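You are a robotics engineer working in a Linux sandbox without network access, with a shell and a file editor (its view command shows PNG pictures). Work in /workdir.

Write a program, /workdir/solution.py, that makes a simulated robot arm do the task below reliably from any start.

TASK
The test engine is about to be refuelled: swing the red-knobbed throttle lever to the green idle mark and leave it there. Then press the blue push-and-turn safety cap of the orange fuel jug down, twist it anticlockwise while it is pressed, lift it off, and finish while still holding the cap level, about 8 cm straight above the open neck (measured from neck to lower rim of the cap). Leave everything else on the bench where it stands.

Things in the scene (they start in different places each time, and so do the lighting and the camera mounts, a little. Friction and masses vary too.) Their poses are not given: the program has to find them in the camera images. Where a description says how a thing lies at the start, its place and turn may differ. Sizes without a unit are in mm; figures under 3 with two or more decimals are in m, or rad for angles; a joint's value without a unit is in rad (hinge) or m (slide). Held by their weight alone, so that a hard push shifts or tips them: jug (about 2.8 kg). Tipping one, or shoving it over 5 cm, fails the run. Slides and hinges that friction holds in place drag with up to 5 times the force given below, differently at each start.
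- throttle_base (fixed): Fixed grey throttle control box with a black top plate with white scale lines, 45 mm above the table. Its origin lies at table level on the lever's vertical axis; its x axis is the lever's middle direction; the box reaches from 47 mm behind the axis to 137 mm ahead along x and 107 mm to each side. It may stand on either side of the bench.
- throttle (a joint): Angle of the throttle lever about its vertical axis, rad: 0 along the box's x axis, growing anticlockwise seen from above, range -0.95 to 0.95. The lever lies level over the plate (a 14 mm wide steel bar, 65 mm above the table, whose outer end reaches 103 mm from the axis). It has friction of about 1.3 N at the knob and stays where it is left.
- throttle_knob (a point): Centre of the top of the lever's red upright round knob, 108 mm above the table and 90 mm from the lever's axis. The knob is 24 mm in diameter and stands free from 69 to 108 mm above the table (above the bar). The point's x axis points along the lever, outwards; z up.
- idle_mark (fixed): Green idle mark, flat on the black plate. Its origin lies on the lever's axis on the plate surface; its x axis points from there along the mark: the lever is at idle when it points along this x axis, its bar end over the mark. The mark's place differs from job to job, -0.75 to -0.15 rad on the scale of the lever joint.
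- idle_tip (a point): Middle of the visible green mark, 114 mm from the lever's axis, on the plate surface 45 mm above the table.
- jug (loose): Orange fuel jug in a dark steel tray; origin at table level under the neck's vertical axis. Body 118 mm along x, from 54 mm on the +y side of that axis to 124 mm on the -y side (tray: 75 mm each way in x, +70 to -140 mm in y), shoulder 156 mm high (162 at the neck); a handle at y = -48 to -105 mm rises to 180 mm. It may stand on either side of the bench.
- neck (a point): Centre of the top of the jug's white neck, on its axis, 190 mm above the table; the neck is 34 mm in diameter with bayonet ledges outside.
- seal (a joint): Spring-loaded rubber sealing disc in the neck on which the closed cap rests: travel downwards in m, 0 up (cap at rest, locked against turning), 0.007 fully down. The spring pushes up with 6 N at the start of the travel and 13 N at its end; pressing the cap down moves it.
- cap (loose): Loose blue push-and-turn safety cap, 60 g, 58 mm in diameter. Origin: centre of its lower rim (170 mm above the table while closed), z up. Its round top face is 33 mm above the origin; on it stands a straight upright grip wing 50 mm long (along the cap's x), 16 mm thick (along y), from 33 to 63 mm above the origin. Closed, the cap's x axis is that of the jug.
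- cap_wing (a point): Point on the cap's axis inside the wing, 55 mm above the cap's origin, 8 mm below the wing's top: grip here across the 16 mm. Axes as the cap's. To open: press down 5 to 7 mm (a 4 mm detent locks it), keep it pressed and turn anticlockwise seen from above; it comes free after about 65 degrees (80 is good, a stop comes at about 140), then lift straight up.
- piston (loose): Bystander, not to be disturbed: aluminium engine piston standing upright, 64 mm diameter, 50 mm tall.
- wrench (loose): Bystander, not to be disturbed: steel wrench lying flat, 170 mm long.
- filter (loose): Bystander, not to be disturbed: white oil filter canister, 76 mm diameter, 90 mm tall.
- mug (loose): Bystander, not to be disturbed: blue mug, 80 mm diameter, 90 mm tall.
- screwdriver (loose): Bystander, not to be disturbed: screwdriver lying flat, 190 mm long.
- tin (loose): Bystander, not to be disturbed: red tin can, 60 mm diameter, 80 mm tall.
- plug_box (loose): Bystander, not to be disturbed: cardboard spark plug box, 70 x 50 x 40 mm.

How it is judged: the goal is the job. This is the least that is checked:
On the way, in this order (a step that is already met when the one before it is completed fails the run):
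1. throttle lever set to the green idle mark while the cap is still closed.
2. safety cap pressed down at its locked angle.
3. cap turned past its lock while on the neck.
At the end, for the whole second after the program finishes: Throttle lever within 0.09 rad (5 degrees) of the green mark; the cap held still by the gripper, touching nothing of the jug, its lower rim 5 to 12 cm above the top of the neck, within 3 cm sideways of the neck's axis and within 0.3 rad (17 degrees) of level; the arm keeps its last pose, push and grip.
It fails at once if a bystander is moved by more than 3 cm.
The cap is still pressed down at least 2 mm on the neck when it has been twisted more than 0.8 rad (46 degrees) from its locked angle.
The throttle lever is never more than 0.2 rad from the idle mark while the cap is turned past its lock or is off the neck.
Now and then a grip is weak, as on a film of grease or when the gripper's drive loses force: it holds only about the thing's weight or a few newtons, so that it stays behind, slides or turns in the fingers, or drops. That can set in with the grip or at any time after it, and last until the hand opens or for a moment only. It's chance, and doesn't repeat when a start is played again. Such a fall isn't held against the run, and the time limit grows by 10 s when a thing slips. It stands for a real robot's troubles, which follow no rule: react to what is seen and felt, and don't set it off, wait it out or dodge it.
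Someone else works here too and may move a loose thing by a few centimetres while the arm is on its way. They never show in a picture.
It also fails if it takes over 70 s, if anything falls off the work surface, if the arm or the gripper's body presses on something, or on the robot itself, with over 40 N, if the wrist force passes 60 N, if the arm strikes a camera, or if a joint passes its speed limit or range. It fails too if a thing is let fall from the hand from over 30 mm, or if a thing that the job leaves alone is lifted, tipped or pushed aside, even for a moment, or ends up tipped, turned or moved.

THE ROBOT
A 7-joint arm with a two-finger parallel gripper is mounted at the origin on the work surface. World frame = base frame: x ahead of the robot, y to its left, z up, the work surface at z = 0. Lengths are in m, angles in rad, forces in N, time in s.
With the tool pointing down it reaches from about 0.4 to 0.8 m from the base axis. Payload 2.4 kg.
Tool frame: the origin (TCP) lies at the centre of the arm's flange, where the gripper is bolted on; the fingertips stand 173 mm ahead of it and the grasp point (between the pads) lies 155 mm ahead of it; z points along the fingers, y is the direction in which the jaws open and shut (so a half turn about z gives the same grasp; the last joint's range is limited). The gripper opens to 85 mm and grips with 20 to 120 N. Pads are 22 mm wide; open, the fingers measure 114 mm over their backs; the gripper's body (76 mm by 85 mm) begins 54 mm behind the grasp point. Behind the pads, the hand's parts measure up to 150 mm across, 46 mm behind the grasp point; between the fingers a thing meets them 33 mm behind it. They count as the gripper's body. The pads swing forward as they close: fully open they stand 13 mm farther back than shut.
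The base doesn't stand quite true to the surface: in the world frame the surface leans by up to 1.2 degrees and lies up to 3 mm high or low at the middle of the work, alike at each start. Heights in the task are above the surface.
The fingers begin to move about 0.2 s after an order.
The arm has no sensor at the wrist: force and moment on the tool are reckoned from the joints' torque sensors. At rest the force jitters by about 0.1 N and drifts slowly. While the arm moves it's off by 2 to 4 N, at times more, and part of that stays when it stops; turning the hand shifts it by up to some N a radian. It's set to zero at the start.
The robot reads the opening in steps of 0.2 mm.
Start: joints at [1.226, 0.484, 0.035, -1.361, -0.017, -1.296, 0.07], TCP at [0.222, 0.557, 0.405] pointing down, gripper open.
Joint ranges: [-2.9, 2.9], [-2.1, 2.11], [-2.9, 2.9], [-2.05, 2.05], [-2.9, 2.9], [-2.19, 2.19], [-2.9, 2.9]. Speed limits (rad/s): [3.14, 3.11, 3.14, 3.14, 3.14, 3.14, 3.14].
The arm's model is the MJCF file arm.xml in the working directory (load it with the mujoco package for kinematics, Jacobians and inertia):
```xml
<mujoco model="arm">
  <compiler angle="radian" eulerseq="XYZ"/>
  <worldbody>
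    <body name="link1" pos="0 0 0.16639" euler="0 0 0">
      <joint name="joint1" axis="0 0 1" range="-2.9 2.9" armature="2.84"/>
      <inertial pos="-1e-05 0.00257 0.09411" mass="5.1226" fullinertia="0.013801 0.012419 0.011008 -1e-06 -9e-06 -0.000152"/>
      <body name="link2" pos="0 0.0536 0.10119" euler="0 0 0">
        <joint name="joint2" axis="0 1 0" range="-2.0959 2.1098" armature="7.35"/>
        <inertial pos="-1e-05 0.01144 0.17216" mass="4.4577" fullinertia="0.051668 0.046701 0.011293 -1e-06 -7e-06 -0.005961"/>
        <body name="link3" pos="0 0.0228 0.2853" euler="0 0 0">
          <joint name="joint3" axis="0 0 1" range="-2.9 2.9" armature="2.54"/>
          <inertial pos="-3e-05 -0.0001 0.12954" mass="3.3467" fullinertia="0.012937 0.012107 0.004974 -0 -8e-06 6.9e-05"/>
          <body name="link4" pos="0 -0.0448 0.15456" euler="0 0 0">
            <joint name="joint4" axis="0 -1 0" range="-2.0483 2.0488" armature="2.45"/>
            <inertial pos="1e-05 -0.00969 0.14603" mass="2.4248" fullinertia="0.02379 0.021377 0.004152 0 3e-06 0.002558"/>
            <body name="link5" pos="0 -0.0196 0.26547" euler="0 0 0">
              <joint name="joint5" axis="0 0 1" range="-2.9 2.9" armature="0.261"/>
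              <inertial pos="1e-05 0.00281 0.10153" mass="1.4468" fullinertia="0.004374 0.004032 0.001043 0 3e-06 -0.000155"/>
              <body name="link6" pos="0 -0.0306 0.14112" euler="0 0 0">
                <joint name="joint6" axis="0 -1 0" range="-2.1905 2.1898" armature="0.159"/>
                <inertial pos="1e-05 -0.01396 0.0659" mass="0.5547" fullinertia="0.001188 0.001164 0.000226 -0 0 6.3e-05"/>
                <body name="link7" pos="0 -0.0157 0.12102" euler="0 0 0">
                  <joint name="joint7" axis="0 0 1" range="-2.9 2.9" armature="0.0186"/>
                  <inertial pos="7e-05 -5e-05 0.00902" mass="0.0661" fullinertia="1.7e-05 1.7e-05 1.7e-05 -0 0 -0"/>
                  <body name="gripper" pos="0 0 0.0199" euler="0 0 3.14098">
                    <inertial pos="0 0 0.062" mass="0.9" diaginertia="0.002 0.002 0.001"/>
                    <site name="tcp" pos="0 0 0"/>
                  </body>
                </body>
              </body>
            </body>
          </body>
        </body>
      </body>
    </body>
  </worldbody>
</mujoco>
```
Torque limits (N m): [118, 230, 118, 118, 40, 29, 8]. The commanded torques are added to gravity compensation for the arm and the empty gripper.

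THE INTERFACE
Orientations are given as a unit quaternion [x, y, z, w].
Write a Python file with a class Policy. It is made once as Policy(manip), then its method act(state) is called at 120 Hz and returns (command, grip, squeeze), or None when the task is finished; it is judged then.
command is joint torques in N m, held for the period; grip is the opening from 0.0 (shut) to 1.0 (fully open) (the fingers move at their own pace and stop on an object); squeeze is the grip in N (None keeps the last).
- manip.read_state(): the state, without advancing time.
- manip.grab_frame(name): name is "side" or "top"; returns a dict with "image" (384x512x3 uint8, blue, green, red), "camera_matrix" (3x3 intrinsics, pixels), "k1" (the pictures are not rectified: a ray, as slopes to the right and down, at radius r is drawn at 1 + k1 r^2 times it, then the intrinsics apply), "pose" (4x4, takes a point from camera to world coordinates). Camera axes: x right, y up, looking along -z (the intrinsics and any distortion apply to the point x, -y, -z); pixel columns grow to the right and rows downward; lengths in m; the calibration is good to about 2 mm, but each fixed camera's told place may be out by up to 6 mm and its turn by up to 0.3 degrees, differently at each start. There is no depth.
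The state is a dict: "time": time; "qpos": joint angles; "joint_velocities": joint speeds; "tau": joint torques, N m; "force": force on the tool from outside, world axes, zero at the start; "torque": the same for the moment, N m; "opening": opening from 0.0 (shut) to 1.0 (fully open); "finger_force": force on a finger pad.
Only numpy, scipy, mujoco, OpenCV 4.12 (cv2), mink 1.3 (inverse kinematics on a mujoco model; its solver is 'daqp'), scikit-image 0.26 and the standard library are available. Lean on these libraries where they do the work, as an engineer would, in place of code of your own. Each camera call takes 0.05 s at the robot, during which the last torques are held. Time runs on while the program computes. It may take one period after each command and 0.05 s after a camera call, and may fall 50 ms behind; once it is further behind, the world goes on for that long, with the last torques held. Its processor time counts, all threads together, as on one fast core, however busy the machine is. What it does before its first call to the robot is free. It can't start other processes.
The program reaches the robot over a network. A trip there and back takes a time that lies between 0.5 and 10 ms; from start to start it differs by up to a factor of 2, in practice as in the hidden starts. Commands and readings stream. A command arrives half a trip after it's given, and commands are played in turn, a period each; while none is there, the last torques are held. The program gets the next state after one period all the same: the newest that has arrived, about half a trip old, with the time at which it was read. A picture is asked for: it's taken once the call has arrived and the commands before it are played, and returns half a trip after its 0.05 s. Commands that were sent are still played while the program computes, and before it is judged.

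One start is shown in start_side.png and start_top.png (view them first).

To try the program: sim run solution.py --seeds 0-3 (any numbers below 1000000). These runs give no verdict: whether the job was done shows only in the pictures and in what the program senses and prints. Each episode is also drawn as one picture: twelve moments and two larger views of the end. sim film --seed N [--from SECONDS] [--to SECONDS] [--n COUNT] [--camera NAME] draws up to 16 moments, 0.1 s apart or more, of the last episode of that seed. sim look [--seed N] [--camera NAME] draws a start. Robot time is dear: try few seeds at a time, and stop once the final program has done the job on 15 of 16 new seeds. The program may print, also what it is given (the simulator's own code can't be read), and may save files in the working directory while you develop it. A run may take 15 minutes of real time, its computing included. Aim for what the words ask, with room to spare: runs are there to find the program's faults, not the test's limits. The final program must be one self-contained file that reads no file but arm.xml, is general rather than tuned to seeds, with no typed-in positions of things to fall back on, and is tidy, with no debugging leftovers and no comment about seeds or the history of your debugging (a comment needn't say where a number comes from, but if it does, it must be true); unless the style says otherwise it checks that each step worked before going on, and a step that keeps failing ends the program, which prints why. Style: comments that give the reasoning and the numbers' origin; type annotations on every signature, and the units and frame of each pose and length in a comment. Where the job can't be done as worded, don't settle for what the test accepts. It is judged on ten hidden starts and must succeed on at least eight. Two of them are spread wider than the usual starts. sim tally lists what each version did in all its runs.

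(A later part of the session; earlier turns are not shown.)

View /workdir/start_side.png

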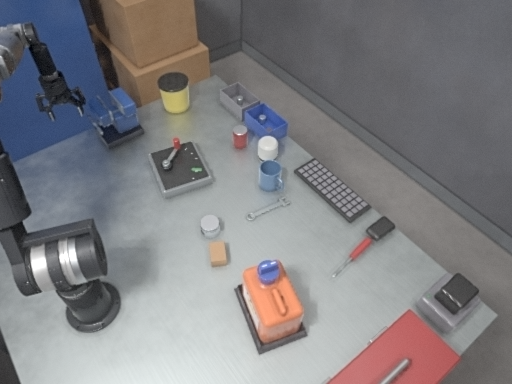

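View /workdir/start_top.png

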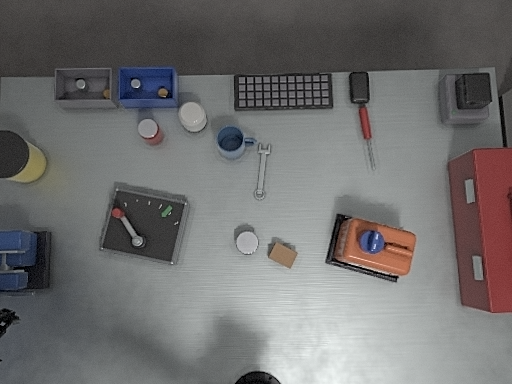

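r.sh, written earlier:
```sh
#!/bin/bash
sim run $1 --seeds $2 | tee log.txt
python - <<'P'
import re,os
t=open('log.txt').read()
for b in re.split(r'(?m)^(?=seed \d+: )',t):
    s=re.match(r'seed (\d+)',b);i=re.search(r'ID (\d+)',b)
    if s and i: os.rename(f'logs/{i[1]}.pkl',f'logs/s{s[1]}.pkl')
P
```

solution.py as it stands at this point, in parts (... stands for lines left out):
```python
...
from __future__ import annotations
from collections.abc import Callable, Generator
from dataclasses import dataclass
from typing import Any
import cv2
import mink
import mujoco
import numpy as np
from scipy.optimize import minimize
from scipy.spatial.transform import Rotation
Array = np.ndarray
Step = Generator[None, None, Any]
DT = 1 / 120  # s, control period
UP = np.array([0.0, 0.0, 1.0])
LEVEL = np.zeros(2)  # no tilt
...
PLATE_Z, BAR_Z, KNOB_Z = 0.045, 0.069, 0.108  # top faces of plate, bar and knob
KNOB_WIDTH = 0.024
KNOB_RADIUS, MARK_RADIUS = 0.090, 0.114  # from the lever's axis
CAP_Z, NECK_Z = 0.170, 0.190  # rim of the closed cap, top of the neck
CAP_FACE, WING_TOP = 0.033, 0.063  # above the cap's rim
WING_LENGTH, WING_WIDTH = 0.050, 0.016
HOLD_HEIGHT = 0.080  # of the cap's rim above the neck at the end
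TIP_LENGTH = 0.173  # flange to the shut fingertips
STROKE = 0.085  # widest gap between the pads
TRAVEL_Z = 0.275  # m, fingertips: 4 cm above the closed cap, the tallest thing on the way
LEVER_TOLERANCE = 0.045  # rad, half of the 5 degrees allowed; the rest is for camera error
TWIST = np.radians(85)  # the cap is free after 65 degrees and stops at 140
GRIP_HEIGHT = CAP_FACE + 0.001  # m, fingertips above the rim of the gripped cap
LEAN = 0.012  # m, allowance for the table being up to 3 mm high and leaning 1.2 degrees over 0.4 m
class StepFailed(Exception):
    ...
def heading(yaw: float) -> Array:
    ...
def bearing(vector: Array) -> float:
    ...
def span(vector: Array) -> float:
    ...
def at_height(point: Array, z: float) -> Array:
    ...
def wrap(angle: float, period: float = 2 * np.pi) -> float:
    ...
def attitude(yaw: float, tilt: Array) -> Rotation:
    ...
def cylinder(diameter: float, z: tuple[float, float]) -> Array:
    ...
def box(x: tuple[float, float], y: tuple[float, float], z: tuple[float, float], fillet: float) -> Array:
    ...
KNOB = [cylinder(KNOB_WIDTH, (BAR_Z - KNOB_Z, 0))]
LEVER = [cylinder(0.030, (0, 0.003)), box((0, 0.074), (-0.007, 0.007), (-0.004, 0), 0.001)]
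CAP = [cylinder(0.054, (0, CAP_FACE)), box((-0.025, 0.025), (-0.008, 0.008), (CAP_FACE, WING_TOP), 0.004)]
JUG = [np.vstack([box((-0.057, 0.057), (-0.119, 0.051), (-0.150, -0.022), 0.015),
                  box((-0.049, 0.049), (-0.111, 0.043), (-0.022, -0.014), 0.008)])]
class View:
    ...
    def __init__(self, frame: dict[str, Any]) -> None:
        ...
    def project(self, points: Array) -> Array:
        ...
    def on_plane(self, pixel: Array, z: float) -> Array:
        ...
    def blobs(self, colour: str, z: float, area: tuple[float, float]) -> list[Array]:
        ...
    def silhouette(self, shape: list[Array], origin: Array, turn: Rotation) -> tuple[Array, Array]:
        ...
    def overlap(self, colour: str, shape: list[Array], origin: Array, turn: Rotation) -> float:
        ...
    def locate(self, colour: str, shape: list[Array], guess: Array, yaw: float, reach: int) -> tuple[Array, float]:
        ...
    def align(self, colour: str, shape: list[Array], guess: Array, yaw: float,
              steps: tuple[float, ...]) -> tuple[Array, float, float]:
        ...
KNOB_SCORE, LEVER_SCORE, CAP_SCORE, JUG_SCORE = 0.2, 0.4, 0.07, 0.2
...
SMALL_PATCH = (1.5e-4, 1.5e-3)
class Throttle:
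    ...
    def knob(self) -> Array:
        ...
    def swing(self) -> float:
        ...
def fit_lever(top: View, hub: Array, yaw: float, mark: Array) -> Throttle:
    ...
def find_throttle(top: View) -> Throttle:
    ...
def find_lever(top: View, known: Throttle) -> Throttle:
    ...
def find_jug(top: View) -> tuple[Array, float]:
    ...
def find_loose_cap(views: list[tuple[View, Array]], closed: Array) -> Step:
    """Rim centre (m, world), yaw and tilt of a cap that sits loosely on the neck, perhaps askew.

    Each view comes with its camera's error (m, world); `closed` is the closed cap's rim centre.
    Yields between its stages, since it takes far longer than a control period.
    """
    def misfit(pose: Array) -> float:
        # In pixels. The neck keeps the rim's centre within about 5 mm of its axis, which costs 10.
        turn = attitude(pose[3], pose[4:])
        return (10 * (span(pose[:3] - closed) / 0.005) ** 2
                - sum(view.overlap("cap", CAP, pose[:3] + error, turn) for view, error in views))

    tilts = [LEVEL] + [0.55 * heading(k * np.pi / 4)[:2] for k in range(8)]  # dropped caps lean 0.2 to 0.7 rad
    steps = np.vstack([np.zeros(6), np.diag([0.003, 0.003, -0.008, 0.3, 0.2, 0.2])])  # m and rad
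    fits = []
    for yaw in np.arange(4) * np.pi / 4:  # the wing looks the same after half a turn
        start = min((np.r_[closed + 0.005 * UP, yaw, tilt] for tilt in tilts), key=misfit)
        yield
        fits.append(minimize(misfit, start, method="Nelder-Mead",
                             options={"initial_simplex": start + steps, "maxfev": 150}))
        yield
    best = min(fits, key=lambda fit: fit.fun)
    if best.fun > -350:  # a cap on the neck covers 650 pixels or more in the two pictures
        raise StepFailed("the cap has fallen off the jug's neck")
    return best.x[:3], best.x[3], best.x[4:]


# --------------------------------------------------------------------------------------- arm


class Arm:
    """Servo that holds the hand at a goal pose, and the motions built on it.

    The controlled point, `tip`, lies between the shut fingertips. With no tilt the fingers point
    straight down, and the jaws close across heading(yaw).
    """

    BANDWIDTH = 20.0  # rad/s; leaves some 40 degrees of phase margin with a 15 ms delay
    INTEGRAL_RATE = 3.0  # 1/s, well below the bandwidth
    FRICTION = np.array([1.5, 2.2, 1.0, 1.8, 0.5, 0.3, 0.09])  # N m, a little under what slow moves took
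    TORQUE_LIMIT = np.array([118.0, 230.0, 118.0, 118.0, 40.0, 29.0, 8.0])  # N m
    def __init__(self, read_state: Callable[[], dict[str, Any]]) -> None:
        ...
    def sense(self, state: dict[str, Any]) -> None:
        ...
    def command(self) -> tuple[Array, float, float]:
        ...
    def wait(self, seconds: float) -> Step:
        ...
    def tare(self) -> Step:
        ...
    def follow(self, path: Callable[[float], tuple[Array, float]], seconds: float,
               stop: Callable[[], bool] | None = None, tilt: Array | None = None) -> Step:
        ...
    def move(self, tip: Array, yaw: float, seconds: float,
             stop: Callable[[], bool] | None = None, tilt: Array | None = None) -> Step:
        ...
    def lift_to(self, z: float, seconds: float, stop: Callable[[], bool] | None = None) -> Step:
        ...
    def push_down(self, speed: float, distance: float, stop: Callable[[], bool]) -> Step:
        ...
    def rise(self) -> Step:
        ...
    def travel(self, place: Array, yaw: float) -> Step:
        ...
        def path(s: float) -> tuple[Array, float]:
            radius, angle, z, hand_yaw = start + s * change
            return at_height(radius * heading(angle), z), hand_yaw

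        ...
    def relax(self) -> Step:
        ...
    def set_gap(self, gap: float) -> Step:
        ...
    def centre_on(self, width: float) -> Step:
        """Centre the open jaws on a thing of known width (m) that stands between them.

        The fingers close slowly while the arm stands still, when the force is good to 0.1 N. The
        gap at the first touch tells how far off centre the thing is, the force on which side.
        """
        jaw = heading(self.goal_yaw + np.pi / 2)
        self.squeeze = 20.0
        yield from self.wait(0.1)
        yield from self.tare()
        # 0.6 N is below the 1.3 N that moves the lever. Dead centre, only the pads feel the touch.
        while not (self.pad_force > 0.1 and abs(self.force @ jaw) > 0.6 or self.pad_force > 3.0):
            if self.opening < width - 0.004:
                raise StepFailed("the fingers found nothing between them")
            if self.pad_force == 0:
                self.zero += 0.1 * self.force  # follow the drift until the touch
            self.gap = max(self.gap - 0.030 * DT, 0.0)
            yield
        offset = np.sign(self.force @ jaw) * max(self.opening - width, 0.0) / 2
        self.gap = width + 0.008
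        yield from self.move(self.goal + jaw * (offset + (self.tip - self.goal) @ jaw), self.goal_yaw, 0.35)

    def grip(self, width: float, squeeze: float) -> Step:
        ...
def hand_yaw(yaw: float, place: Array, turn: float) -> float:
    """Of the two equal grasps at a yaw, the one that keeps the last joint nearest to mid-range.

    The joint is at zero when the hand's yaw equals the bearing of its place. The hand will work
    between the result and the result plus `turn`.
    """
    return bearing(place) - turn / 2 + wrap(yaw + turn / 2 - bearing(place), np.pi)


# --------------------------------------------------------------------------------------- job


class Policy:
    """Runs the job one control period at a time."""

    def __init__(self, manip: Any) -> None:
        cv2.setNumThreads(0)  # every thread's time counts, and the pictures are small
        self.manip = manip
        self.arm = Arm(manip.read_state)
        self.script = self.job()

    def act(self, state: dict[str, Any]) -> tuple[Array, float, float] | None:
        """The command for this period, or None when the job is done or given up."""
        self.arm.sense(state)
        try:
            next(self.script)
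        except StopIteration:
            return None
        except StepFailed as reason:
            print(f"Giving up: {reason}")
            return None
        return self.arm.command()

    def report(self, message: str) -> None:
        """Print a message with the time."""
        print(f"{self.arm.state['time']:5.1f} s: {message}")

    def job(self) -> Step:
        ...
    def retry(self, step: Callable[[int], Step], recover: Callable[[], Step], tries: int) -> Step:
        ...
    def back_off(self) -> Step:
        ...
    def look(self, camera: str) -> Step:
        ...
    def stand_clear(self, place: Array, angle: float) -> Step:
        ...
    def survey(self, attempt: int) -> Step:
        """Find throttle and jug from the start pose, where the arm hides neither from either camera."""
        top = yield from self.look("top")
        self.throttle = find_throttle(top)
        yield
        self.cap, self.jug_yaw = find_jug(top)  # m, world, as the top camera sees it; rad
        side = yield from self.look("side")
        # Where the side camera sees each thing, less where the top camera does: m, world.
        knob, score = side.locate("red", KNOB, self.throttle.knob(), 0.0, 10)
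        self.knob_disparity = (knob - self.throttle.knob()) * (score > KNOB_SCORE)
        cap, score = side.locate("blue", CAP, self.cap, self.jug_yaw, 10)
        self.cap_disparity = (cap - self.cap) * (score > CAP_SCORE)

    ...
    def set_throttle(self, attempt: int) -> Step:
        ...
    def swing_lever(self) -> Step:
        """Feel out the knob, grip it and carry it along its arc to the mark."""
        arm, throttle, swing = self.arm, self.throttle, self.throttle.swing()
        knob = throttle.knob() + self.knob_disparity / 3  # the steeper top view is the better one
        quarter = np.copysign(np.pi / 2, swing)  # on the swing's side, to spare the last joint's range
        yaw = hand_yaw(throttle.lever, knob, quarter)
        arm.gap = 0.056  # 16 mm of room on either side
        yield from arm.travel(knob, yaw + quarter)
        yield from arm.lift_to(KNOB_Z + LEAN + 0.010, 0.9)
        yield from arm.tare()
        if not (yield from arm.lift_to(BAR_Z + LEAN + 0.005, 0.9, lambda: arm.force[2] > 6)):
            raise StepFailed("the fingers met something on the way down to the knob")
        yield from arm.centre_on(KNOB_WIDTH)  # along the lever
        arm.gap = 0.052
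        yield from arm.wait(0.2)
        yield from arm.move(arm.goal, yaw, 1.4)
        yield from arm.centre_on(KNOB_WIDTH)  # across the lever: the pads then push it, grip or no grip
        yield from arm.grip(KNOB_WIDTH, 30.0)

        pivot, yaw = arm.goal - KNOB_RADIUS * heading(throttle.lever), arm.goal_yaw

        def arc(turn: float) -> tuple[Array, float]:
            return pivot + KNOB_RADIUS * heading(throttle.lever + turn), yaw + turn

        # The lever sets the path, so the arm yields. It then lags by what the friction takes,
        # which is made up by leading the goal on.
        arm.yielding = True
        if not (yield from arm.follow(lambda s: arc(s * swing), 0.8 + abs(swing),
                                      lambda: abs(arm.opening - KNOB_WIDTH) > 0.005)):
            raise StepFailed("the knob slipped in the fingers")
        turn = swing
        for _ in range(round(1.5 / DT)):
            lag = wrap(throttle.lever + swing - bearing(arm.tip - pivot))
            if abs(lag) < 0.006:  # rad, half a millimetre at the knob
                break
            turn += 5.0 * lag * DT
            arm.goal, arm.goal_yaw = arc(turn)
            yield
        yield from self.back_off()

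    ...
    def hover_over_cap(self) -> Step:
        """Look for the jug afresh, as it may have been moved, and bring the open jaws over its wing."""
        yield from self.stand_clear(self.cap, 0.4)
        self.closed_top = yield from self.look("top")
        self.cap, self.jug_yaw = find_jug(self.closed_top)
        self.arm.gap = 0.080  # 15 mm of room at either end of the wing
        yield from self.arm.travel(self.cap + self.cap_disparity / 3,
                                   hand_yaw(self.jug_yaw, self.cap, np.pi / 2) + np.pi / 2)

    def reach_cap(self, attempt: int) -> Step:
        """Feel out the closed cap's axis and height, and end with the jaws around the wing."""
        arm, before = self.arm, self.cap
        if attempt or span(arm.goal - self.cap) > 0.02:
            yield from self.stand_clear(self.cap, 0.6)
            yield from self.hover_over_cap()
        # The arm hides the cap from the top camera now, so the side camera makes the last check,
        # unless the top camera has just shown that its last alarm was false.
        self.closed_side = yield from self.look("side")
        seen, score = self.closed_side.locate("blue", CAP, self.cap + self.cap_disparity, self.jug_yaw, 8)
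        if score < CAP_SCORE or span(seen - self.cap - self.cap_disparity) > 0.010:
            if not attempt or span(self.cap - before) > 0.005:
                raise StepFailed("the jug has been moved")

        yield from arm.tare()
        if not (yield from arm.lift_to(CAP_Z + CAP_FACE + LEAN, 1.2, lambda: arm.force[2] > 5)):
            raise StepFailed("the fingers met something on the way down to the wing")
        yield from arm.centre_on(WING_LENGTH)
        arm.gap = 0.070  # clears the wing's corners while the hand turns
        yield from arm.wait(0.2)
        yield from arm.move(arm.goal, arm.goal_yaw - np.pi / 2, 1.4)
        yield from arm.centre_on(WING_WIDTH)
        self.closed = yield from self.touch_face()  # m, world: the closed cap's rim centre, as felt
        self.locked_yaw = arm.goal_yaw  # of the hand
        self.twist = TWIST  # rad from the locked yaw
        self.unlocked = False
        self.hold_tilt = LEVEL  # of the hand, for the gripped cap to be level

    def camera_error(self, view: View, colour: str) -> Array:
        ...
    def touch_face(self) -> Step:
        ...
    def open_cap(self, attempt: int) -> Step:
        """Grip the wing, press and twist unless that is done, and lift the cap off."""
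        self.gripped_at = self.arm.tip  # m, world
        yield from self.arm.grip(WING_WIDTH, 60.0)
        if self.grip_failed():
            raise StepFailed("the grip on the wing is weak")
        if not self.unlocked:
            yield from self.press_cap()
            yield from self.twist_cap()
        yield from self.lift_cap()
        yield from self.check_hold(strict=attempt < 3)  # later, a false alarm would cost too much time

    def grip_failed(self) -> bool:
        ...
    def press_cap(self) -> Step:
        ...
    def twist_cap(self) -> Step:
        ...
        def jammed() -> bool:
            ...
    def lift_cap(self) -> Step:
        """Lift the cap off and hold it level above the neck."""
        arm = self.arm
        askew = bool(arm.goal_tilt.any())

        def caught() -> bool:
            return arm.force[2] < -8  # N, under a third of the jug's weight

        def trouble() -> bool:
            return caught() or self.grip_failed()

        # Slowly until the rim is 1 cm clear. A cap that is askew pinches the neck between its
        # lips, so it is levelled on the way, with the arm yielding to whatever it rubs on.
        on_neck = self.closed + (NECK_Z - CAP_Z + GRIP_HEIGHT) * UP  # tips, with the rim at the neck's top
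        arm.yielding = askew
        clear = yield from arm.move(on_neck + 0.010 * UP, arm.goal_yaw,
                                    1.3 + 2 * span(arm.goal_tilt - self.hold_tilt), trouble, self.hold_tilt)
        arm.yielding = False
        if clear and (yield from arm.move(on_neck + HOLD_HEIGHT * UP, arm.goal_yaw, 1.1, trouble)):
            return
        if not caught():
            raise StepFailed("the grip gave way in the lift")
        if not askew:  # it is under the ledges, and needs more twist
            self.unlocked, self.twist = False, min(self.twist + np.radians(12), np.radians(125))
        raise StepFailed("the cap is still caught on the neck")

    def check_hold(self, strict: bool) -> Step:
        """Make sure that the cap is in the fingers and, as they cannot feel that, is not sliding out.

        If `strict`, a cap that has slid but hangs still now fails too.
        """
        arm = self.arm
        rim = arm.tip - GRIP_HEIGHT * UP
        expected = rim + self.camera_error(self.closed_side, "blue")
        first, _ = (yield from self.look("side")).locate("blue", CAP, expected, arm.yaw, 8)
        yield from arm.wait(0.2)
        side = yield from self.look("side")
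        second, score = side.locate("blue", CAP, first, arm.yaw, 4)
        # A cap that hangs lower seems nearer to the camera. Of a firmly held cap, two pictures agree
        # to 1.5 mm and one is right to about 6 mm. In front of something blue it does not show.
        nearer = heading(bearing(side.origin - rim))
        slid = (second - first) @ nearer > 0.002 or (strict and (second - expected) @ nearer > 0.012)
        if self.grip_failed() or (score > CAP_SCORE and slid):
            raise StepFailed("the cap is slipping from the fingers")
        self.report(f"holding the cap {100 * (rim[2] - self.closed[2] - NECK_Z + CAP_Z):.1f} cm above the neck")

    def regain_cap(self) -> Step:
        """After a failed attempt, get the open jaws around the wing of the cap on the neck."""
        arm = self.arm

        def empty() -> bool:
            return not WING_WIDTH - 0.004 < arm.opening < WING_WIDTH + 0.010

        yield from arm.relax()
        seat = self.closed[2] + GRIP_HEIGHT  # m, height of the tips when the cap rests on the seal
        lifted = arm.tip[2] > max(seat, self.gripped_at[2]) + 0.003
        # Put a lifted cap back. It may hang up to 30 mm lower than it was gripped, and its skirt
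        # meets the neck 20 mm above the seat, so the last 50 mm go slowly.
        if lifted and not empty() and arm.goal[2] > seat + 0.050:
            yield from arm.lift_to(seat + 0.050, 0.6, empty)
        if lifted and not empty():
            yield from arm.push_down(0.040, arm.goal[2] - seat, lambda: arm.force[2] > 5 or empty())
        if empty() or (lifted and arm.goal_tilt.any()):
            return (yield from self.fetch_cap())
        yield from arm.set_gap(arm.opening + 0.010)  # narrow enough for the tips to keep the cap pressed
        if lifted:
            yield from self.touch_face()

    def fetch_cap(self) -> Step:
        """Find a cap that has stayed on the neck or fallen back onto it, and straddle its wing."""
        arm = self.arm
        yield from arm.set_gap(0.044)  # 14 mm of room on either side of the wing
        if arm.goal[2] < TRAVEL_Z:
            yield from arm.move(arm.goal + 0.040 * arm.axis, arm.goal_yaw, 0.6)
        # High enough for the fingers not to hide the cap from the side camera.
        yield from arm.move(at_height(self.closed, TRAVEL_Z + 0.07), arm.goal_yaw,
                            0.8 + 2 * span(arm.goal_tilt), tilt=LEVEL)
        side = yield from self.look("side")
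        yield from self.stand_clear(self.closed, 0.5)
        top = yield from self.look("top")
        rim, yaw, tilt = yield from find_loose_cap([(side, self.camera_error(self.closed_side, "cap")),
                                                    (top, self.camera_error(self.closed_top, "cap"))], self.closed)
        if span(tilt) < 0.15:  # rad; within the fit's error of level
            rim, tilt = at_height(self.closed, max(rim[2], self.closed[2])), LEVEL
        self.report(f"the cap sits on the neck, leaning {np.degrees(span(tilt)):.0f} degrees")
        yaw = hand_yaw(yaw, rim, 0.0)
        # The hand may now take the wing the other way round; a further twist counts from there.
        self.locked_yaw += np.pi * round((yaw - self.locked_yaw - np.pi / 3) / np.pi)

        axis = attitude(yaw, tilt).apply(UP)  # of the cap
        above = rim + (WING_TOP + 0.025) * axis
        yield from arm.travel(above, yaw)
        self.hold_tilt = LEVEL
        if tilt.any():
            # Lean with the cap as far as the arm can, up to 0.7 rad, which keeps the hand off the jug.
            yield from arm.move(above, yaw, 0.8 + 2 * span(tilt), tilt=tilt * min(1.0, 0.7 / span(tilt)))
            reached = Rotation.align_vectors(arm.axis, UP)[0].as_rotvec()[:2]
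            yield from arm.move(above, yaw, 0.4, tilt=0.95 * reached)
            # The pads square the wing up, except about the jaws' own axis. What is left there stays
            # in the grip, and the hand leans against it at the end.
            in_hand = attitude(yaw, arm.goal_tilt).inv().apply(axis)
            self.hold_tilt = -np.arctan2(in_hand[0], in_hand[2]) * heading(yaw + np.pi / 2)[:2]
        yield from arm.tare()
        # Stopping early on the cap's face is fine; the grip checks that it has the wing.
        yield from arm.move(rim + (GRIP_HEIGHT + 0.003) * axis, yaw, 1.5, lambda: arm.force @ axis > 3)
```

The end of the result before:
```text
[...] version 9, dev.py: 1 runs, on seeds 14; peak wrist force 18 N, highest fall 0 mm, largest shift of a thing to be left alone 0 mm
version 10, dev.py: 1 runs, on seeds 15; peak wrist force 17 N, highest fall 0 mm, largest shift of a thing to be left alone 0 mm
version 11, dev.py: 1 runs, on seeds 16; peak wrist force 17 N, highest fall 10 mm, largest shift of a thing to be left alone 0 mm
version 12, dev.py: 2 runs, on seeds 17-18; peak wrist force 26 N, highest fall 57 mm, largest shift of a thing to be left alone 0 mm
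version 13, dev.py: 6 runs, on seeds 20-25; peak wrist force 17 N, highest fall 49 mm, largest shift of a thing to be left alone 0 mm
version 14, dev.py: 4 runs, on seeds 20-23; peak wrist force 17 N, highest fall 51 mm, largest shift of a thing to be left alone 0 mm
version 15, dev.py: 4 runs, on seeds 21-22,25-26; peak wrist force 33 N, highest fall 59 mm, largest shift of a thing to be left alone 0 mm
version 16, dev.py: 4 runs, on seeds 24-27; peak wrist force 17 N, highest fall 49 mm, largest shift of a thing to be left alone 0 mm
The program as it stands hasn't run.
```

```bash
cd /workdir; python - <<'E'
s=open('solution.py').read()
def rep(a,b,n=1):
    global s
    assert s.count(a)==n,(s.count(a),a)
    s=s.replace(a,b)
def between(a,b,new):
    global s
    i=s.index(a);j=s.index(b,i)
    s=s[:i]+new+s[j:]
between('        # 0.6 N is below the 1.3 N','        offset = np.sign','''        # 0.6 N is below the 1.3 N that moves the lever. Dead centre, only the pads feel the touch.
        while not ((self.pad_force > 0.1 and abs(self.force @ jaw) > 0.6) or self.pad_force > 3.0):
            if self.opening < width - 0.004 or self.gap == 0:
                raise StepFailed("the fingers felt nothing between them")
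            if self.pad_force == 0:
                self.zero += 0.1 * self.force  # follow the drift until the touch
            self.gap = max(self.gap - 0.030 * DT, 0.0)  # m; each finger at 15 mm/s
            yield
''')
rep('# N m, a little under what slow moves took','# N m, rough dry friction, on the low side')
rep('# dropped caps lean 0.2 to 0.7 rad','# rad, a dropped cap\'s usual lean')
rep('radius, angle, z, hand_yaw = start + s * change\n            return at_height(radius * heading(angle), z), hand_yaw','radius, angle, z, turn = start + s * change\n            return at_height(radius * heading(angle), z), turn')
rep('# across the lever: the pads then push it, grip or no grip','# across the lever, the way the pads will push it')
rep('''    """Runs the job one control period at a time."""

''','''    """Runs the job one control period at a time."""

    # What is learnt on the way, from the cameras:
    throttle: Throttle
    cap: Array  # m, world: the closed cap's rim centre as the top camera sees it
    jug_yaw: float
    knob_disparity: Array  # m, world: where the side camera sees the knob, less where the top one does
    cap_disparity: Array  # m, world: the same for the cap
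    closed_top: View  # the last pictures of the closed cap, which calibrate the cameras at the neck
    closed_side: View
    # and by touch:
    closed: Array  # m, world: the closed cap's rim centre
    locked_yaw: float  # of the hand on the locked wing
    twist: float  # rad, how far to turn from there
    unlocked: bool  # whether that turn is done
    gripped_at: Array  # m, world: the fingertips at the last grip on the wing
    hold_tilt: Array  # of the hand, for the gripped cap to be level

''')
rep('find_jug(top)  # m, world, as the top camera sees it; rad','find_jug(top)')
rep('        # Where the side camera sees each thing, less where the top camera does: m, world.\n','        # A thing that the side camera cannot make out gets no disparity.\n')
rep('''touch_face()  # m, world: the closed cap's rim centre, as felt
        self.locked_yaw = arm.goal_yaw  # of the hand
        self.twist = TWIST  # rad from the locked yaw
        self.unlocked = False
        self.hold_tilt = LEVEL  # of the hand, for the gripped cap to be level
''','''touch_face()
        self.locked_yaw, self.twist, self.unlocked, self.hold_tilt = arm.goal_yaw, TWIST, False, LEVEL
''')
rep('self.gripped_at = self.arm.tip  # m, world','self.gripped_at = self.arm.tip')
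rep('''arm.gap = 0.056  # 16 mm''','''arm.gap = 0.056  # m, 16 mm''')
rep('''arm.gap = 0.052
        yield from arm.wait(0.2)''','''arm.gap = 0.052  # m, clears the knob while the hand turns
        yield from arm.wait(0.2)  # until the fingers respond''')
rep('''arm.gap = 0.070  # clears the wing's corners while the hand turns
        yield from arm.wait(0.2)''','''arm.gap = 0.070  # m, clears the wing's corners while the hand turns
        yield from arm.wait(0.2)  # until the fingers respond''')
rep('arm.gap = 0.080  # 15 mm','arm.gap = 0.080  # m, 15 mm')
rep('set_gap(0.044)  # 14 mm','set_gap(0.044)  # m, 14 mm')
rep('''pivot, yaw = arm.goal - KNOB_RADIUS * heading(throttle.lever), arm.goal_yaw
''','''pivot, yaw = arm.goal - KNOB_RADIUS * heading(throttle.lever), arm.goal_yaw  # m, world: the lever's axis
''')
rep('''        above = rim + (WING_TOP + 0.025) * axis
''','''        above = rim + (WING_TOP + 0.025) * axis  # m, world: fingertips clear of the wing
''')
rep('''        rim = arm.tip - GRIP_HEIGHT * UP
        expected''','''        rim = arm.tip - GRIP_HEIGHT * UP  # m, world
        expected''')
rep('''* UP  # tips, with the rim at the neck's top''','''* UP  # m, world: tips with the rim at neck height''')
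rep('''        self.gap = width + 0.008
''','''        self.gap = width + 0.008  # m; the fingers run on for 0.2 s, so the arm moves over at once
''')
open('solution.py','w').write(s)
E
awk 'length>120{print "LONG",NR}' solution.py; md5sum solution.py; sim run solution.py --seeds 100-103 | grep -v printed; sim run solution.py --seeds 104-107 | grep -v printed
```

```text
8acb7fd22b5413e44d15f7aae9cca5ff  solution.py
seed 100: ran (32.82 s)
  peaks (forces smoothed over 0.04 s; joint_speed as a share of its limit): {'wrist_N': 16.53, 'joint_speed': 0.66}
     16.5 s: the lever stands -0.007 rad from the mark
     26.6 s: cap pressed; the hand sank 7.6 mm
     28.5 s: cap turned 86 degrees, pressed with 13 N
     31.5 s: holding the cap 8.0 cm above the neck
seed 101: ran (33.02 s)
  peaks (forces smoothed over 0.04 s; joint_speed as a share of its limit): {'wrist_N': 16.35, 'joint_speed': 0.66}
     17.0 s: the lever stands +0.003 rad from the mark
     26.8 s: cap pressed; the hand sank 7.5 mm
     28.7 s: cap turned 86 degrees, pressed with 11 N
     31.7 s: holding the cap 8.0 cm above the neck
seed 102: ran (33.11 s)
  peaks (forces smoothed over 0.04 s; joint_speed as a share of its limit): {'wrist_N': 16.05, 'joint_speed': 0.66}
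     16.7 s: the lever stands -0.004 rad from the mark
     26.9 s: cap pressed; the hand sank 7.6 mm
     28.8 s: cap turned 86 degrees, pressed with 12 N
     31.8 s: holding the cap 8.0 cm above the neck
seed 103: ran (35.72 s)
  peaks (forces smoothed over 0.04 s; joint_speed as a share of its limit): {'wrist_N': 16.91, 'joint_speed': 0.66}
     15.5 s: the lever stands -0.010 rad from the mark
     24.5 s: cap pressed; the hand sank 7.6 mm
     26.4 s: the grip gave way in the twist
     27.6 s: the grip on the wing is weak
     28.8 s: the grip on the wing is weak
     30.9 s: cap pressed; the hand sank 7.6 mm
     31.4 s: cap turned 86 degrees, pressed with 13 N
     34.4 s: holding the cap 8.0 cm above the neck
seed 100 drawn, picture: /workdir/pics/film_66_100.png
seed 101 drawn, picture: /workdir/pics/film_66_101.png
seed 102 drawn, picture: /workdir/pics/film_66_102.png
seed 103 drawn, picture: /workdir/pics/film_66_103.png
4 run
seed 104: ran (32.56 s)
  peaks (forces smoothed over 0.04 s; joint_speed as a share of its limit): {'wrist_N': 15.93, 'joint_speed': 0.66}
     16.3 s: the lever stands +0.002 rad from the mark
     26.3 s: cap pressed; the hand sank 7.7 mm
     28.2 s: cap turned 86 degrees, pressed with 12 N
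     31.2 s: holding the cap 8.0 cm above the neck
seed 105: ran (35.05 s)
  peaks (forces smoothed over 0.04 s; joint_speed as a share of its limit): {'wrist_N': 17.58, 'joint_speed': 0.66}
     16.8 s: the lever stands +0.004 rad from the mark
     26.8 s: cap pressed; the hand sank 7.6 mm
     27.6 s: the grip gave way in the twist
     29.3 s: cap pressed; the hand sank 7.7 mm
     30.7 s: cap turned 86 degrees, pressed with 11 N
     33.7 s: holding the cap 8.0 cm above the neck
seed 106: ran (32.73 s)
  peaks (forces smoothed over 0.04 s; joint_speed as a share of its limit): {'wrist_N': 15.89, 'joint_speed': 0.66}
     16.7 s: the lever stands -0.012 rad from the mark
     26.5 s: cap pressed; the hand sank 7.6 mm
     28.4 s: cap turned 86 degrees, pressed with 11 N
     31.4 s: holding the cap 8.0 cm above the neck
seed 107: ran (33.74 s)
  peaks (forces smoothed over 0.04 s; joint_speed as a share of its limit): {'wrist_N': 16.86, 'joint_speed': 0.66}
     17.2 s: the lever stands +0.002 rad from the mark
     27.5 s: cap pressed; the hand sank 7.6 mm
     29.4 s: cap turned 86 degrees, pressed with 13 N
     32.4 s: holding the cap 8.0 cm above the neck
seed 104 drawn, picture: /workdir/pics/film_70_104.png
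seed 105 drawn, picture: /workdir/pics/film_70_105.png
seed 106 drawn, picture: /workdir/pics/film_70_106.png
seed 107 drawn, picture: /workdir/pics/film_70_107.png
4 run
```

```bash
cd /workdir; sim run solution.py --seeds 108-111 | grep -v -e printed -e drawn; sim run solution.py --seeds 112-115 | grep -v -e printed -e drawn; sim tally | tail -3; python - <<'E'
import cv2,glob,numpy as np
for b in range(2):
    out=[]
    for s in range(100+8*b,108+8*b):
        im=cv2.imread(sorted(glob.glob(f'pics/film_*_{s}.png'))[-1])[675:];im=np.hstack([im[110:400,60:560],im[110:400,680:1100]]).copy();cv2.putText(im,str(s),(5,22),0,.8,(0,255,255),2);out.append(im)
    cv2.imwrite(f'pics/end{b}.png',np.vstack([np.hstack(out[i:i+2]) for i in range(0,8,2)]))
E
```

View /workdir/pics/end0.png

View /workdir/pics/end1.png

```text
seed 108: ran (32.98 s)
  peaks (forces smoothed over 0.04 s; joint_speed as a share of its limit): {'wrist_N': 16.01, 'joint_speed': 0.66}
     16.5 s: the lever stands +0.025 rad from the mark
     26.7 s: cap pressed; the hand sank 7.7 mm
     28.6 s: cap turned 86 degrees, pressed with 12 N
     31.7 s: holding the cap 8.0 cm above the neck
seed 109: ran (31.98 s)
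  peaks (forces smoothed over 0.04 s; joint_speed as a share of its limit): {'wrist_N': 15.27, 'joint_speed': 0.66}
     15.8 s: the lever stands -0.004 rad from the mark
     25.8 s: cap pressed; the hand sank 7.6 mm
     27.6 s: cap turned 86 degrees, pressed with 11 N
     30.7 s: holding the cap 8.0 cm above the neck
seed 110: ran (33.65 s)
  peaks (forces smoothed over 0.04 s; joint_speed as a share of its limit): {'wrist_N': 17.23, 'joint_speed': 0.66}
     17.2 s: the lever stands +0.009 rad from the mark
     27.4 s: cap pressed; the hand sank 7.6 mm
     29.3 s: cap turned 86 degrees, pressed with 12 N
     32.3 s: holding the cap 8.0 cm above the neck
seed 111: ran (32.42 s)
  peaks (forces smoothed over 0.04 s; joint_speed as a share of its limit): {'wrist_N': 16.55, 'joint_speed': 0.66}
     15.9 s: the lever stands +0.007 rad from the mark
     26.2 s: cap pressed; the hand sank 7.8 mm
     28.1 s: cap turned 86 degrees, pressed with 11 N
     31.1 s: holding the cap 8.0 cm above the neck
4 run
seed 112: ran (33.02 s)
  peaks (forces smoothed over 0.04 s; joint_speed as a share of its limit): {'wrist_N': 17.31, 'joint_speed': 0.66}
     16.4 s: the lever stands -0.008 rad from the mark
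     26.8 s: cap pressed; the hand sank 7.6 mm
     28.7 s: cap turned 86 degrees, pressed with 11 N
     31.7 s: holding the cap 8.0 cm above the neck
seed 113: ran (34.48 s)
  peaks (forces smoothed over 0.04 s; joint_speed as a share of its limit): {'wrist_N': 17.34, 'joint_speed': 0.66}
     17.9 s: the lever stands +0.003 rad from the mark
     28.2 s: cap pressed; the hand sank 7.7 mm
     30.1 s: cap turned 86 degrees, pressed with 12 N
     33.2 s: holding the cap 8.0 cm above the neck
seed 114: ran (32.35 s)
  peaks (forces smoothed over 0.04 s; joint_speed as a share of its limit): {'wrist_N': 16.11, 'joint_speed': 0.66}
     16.0 s: the lever stands +0.002 rad from the mark
     26.1 s: cap pressed; the hand sank 7.6 mm
     28.0 s: cap turned 86 degrees, pressed with 11 N
     31.0 s: holding the cap 8.0 cm above the neck
seed 115: ran (32.79 s)
  peaks (forces smoothed over 0.04 s; joint_speed as a share of its limit): {'wrist_N': 16.76, 'joint_speed': 0.66}
     16.6 s: the lever stands +0.028 rad from the mark
     26.6 s: cap pressed; the hand sank 7.6 mm
     28.4 s: cap turned 86 degrees, pressed with 11 N
     31.5 s: holding the cap 8.0 cm above the neck
4 run
version 15, dev.py: 4 runs, on seeds 21-22,25-26; peak wrist force 33 N, highest fall 59 mm, largest shift of a thing to be left alone 0 mm
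version 16, dev.py: 4 runs, on seeds 24-27; peak wrist force 17 N, highest fall 49 mm, largest shift of a thing to be left alone 0 mm
version 17, solution.py as it stands: 16 runs, on seeds 100-115; peak wrist force 18 N, highest fall 0 mm, largest shift of a thing to be left alone 0 mm
```

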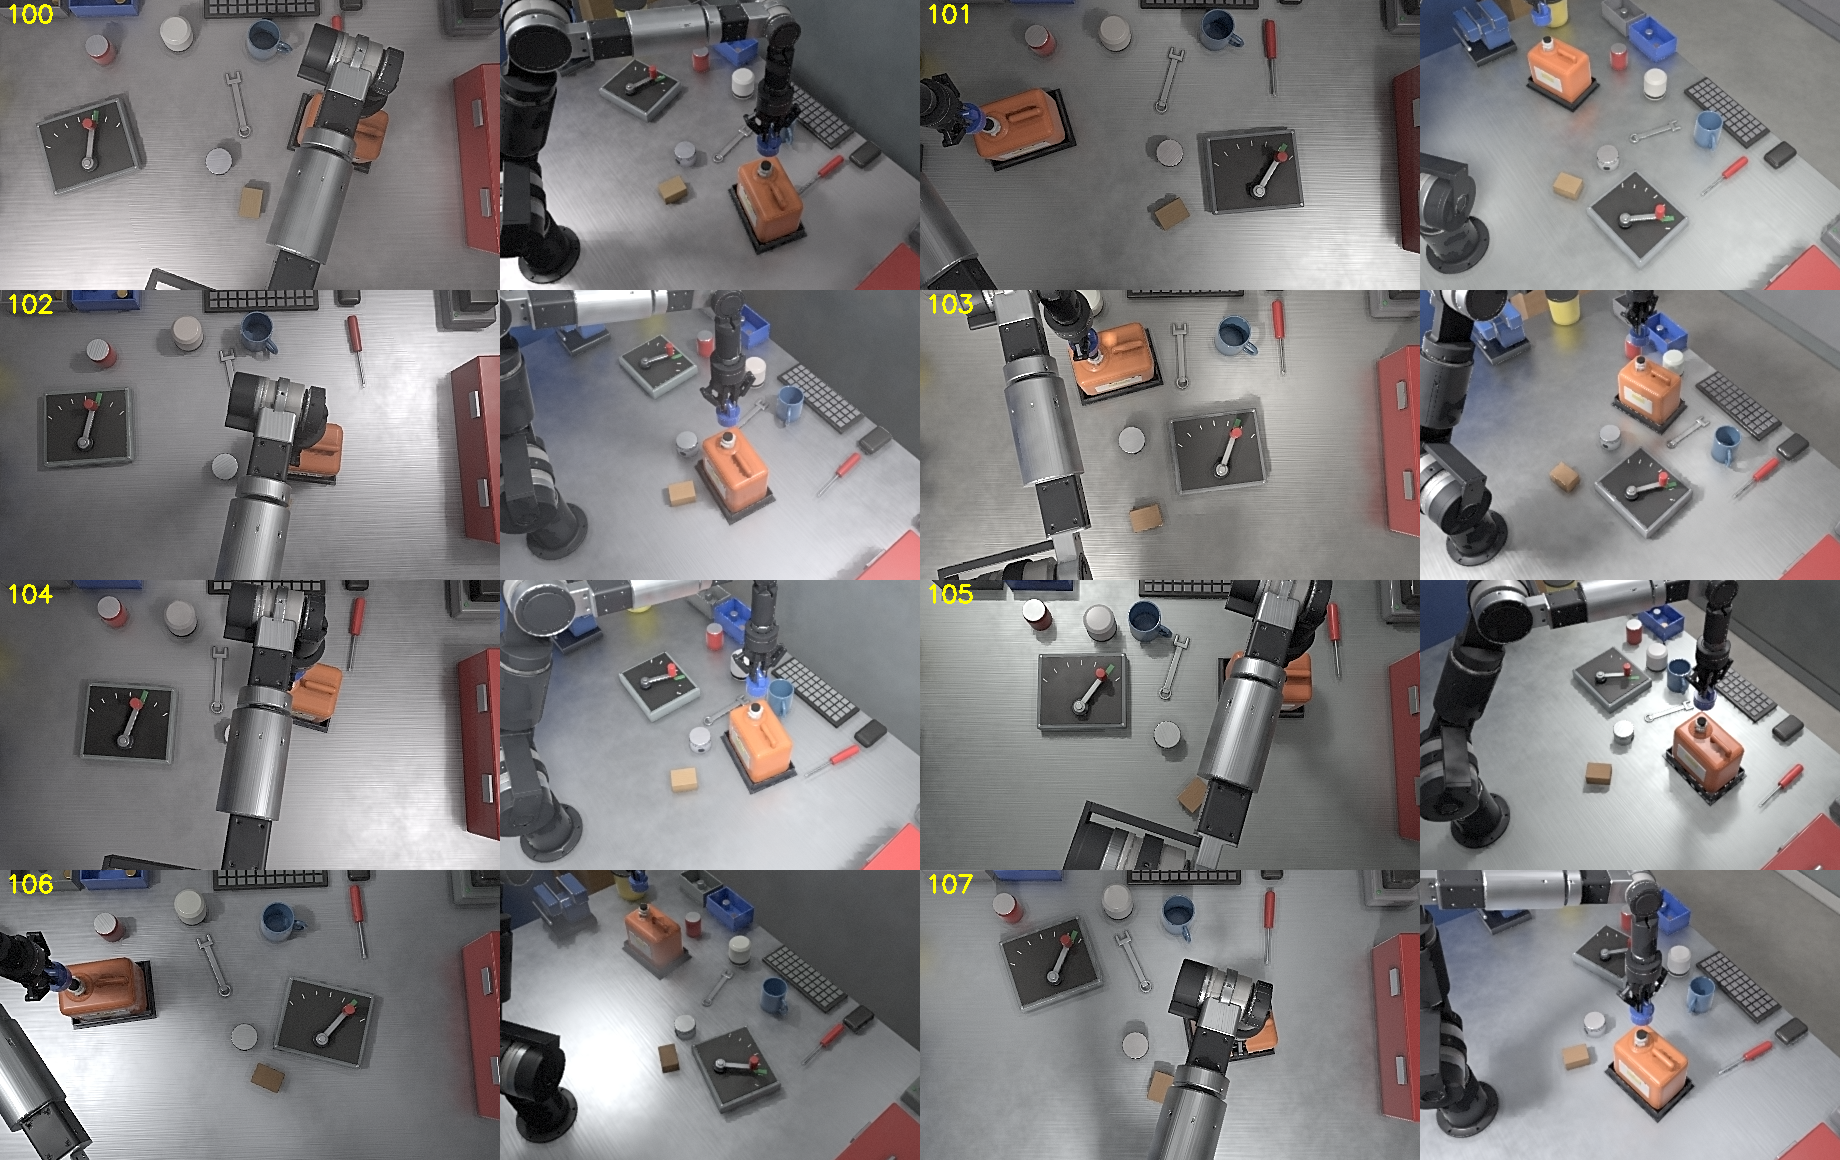

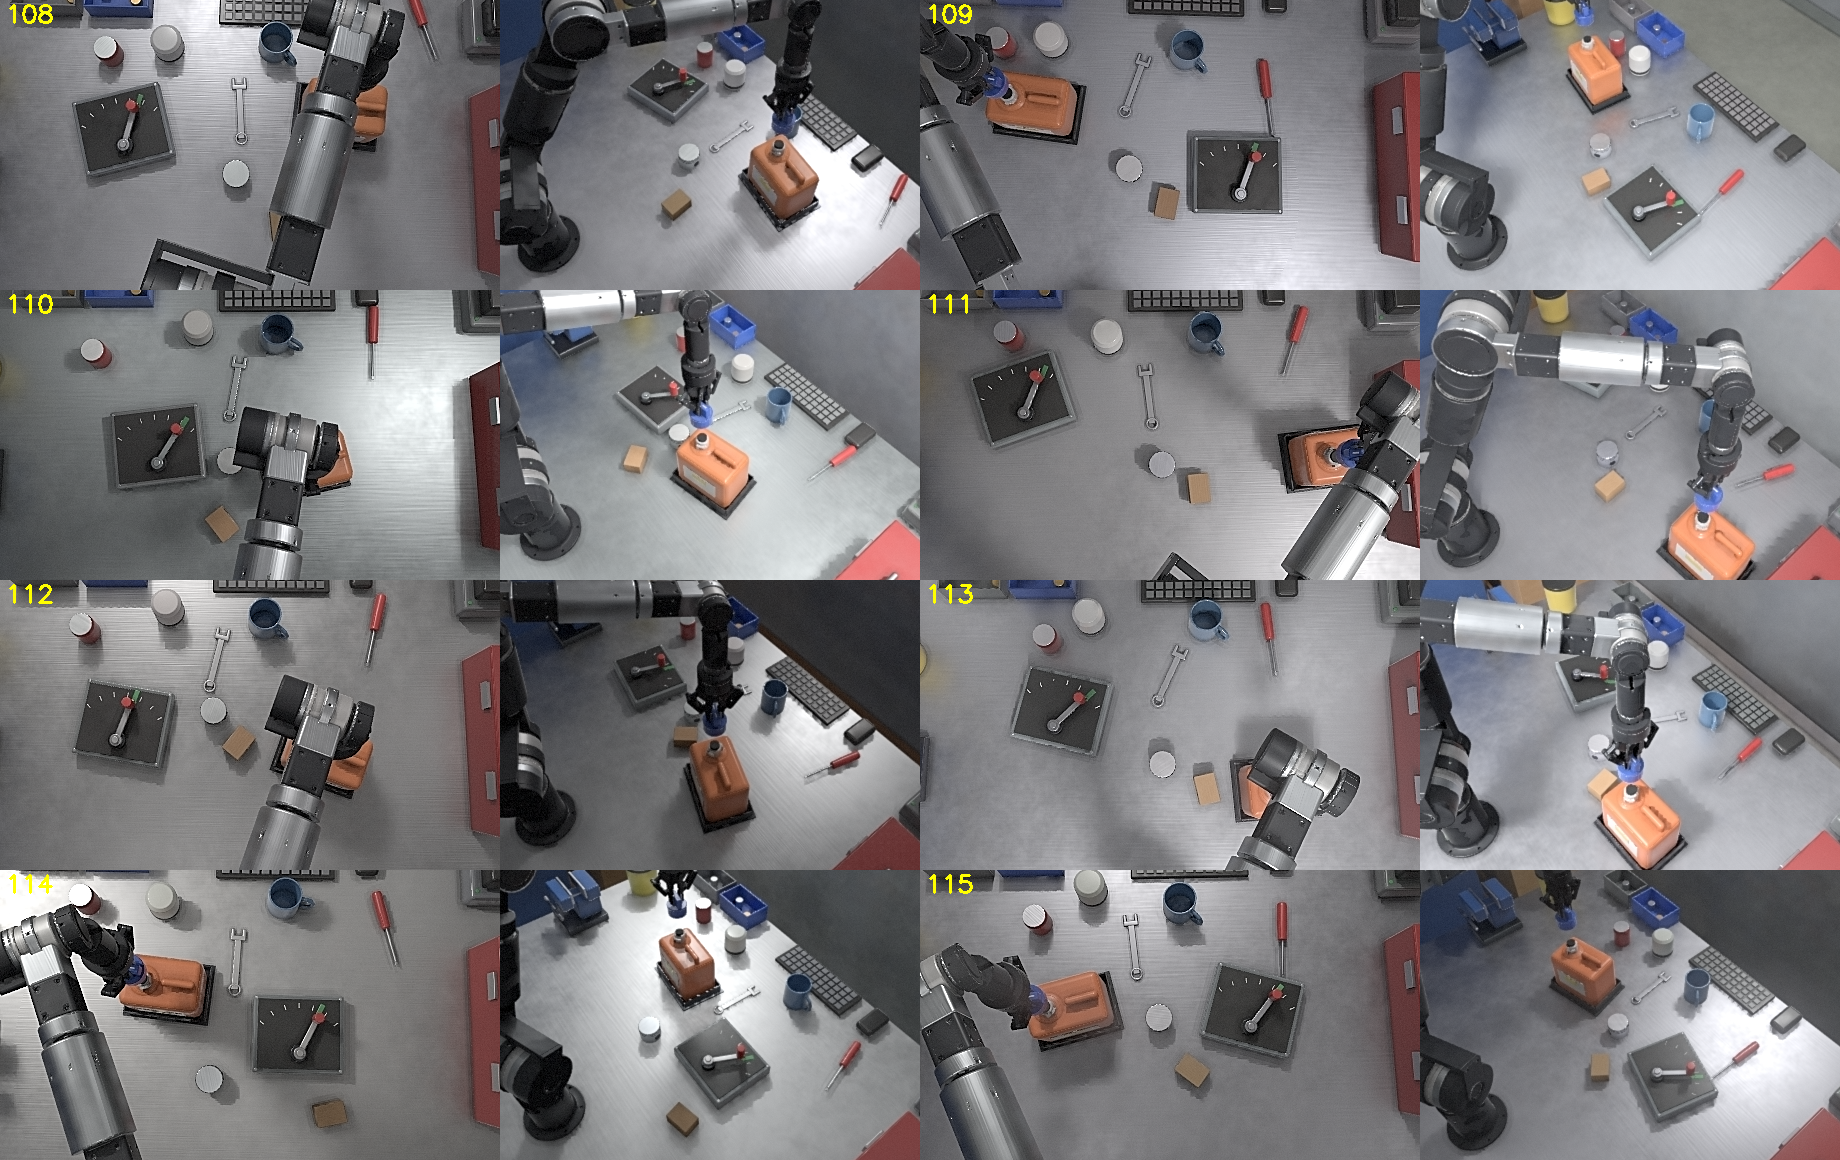

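```bash
cd /workdir; rm -rf data logs __pycache__ grab.py vt.py feat.py p_vision.py p_ctl.py proto.py tv.py tv2.py exp1.py exp1.pkl plot.py pl.py r.sh log.txt fr.py fr2.py tail.py dev.py arc.py bar.py bar2.py held.py off.py inj.py inj2.py inj3.py pf.py pf2.py edge.py; ls; md5sum solution.py
```

```text
arm.xml
pics
solution.py
start_side.png
start_top.png
8acb7fd22b5413e44d15f7aae9cca5ff  solution.py
```

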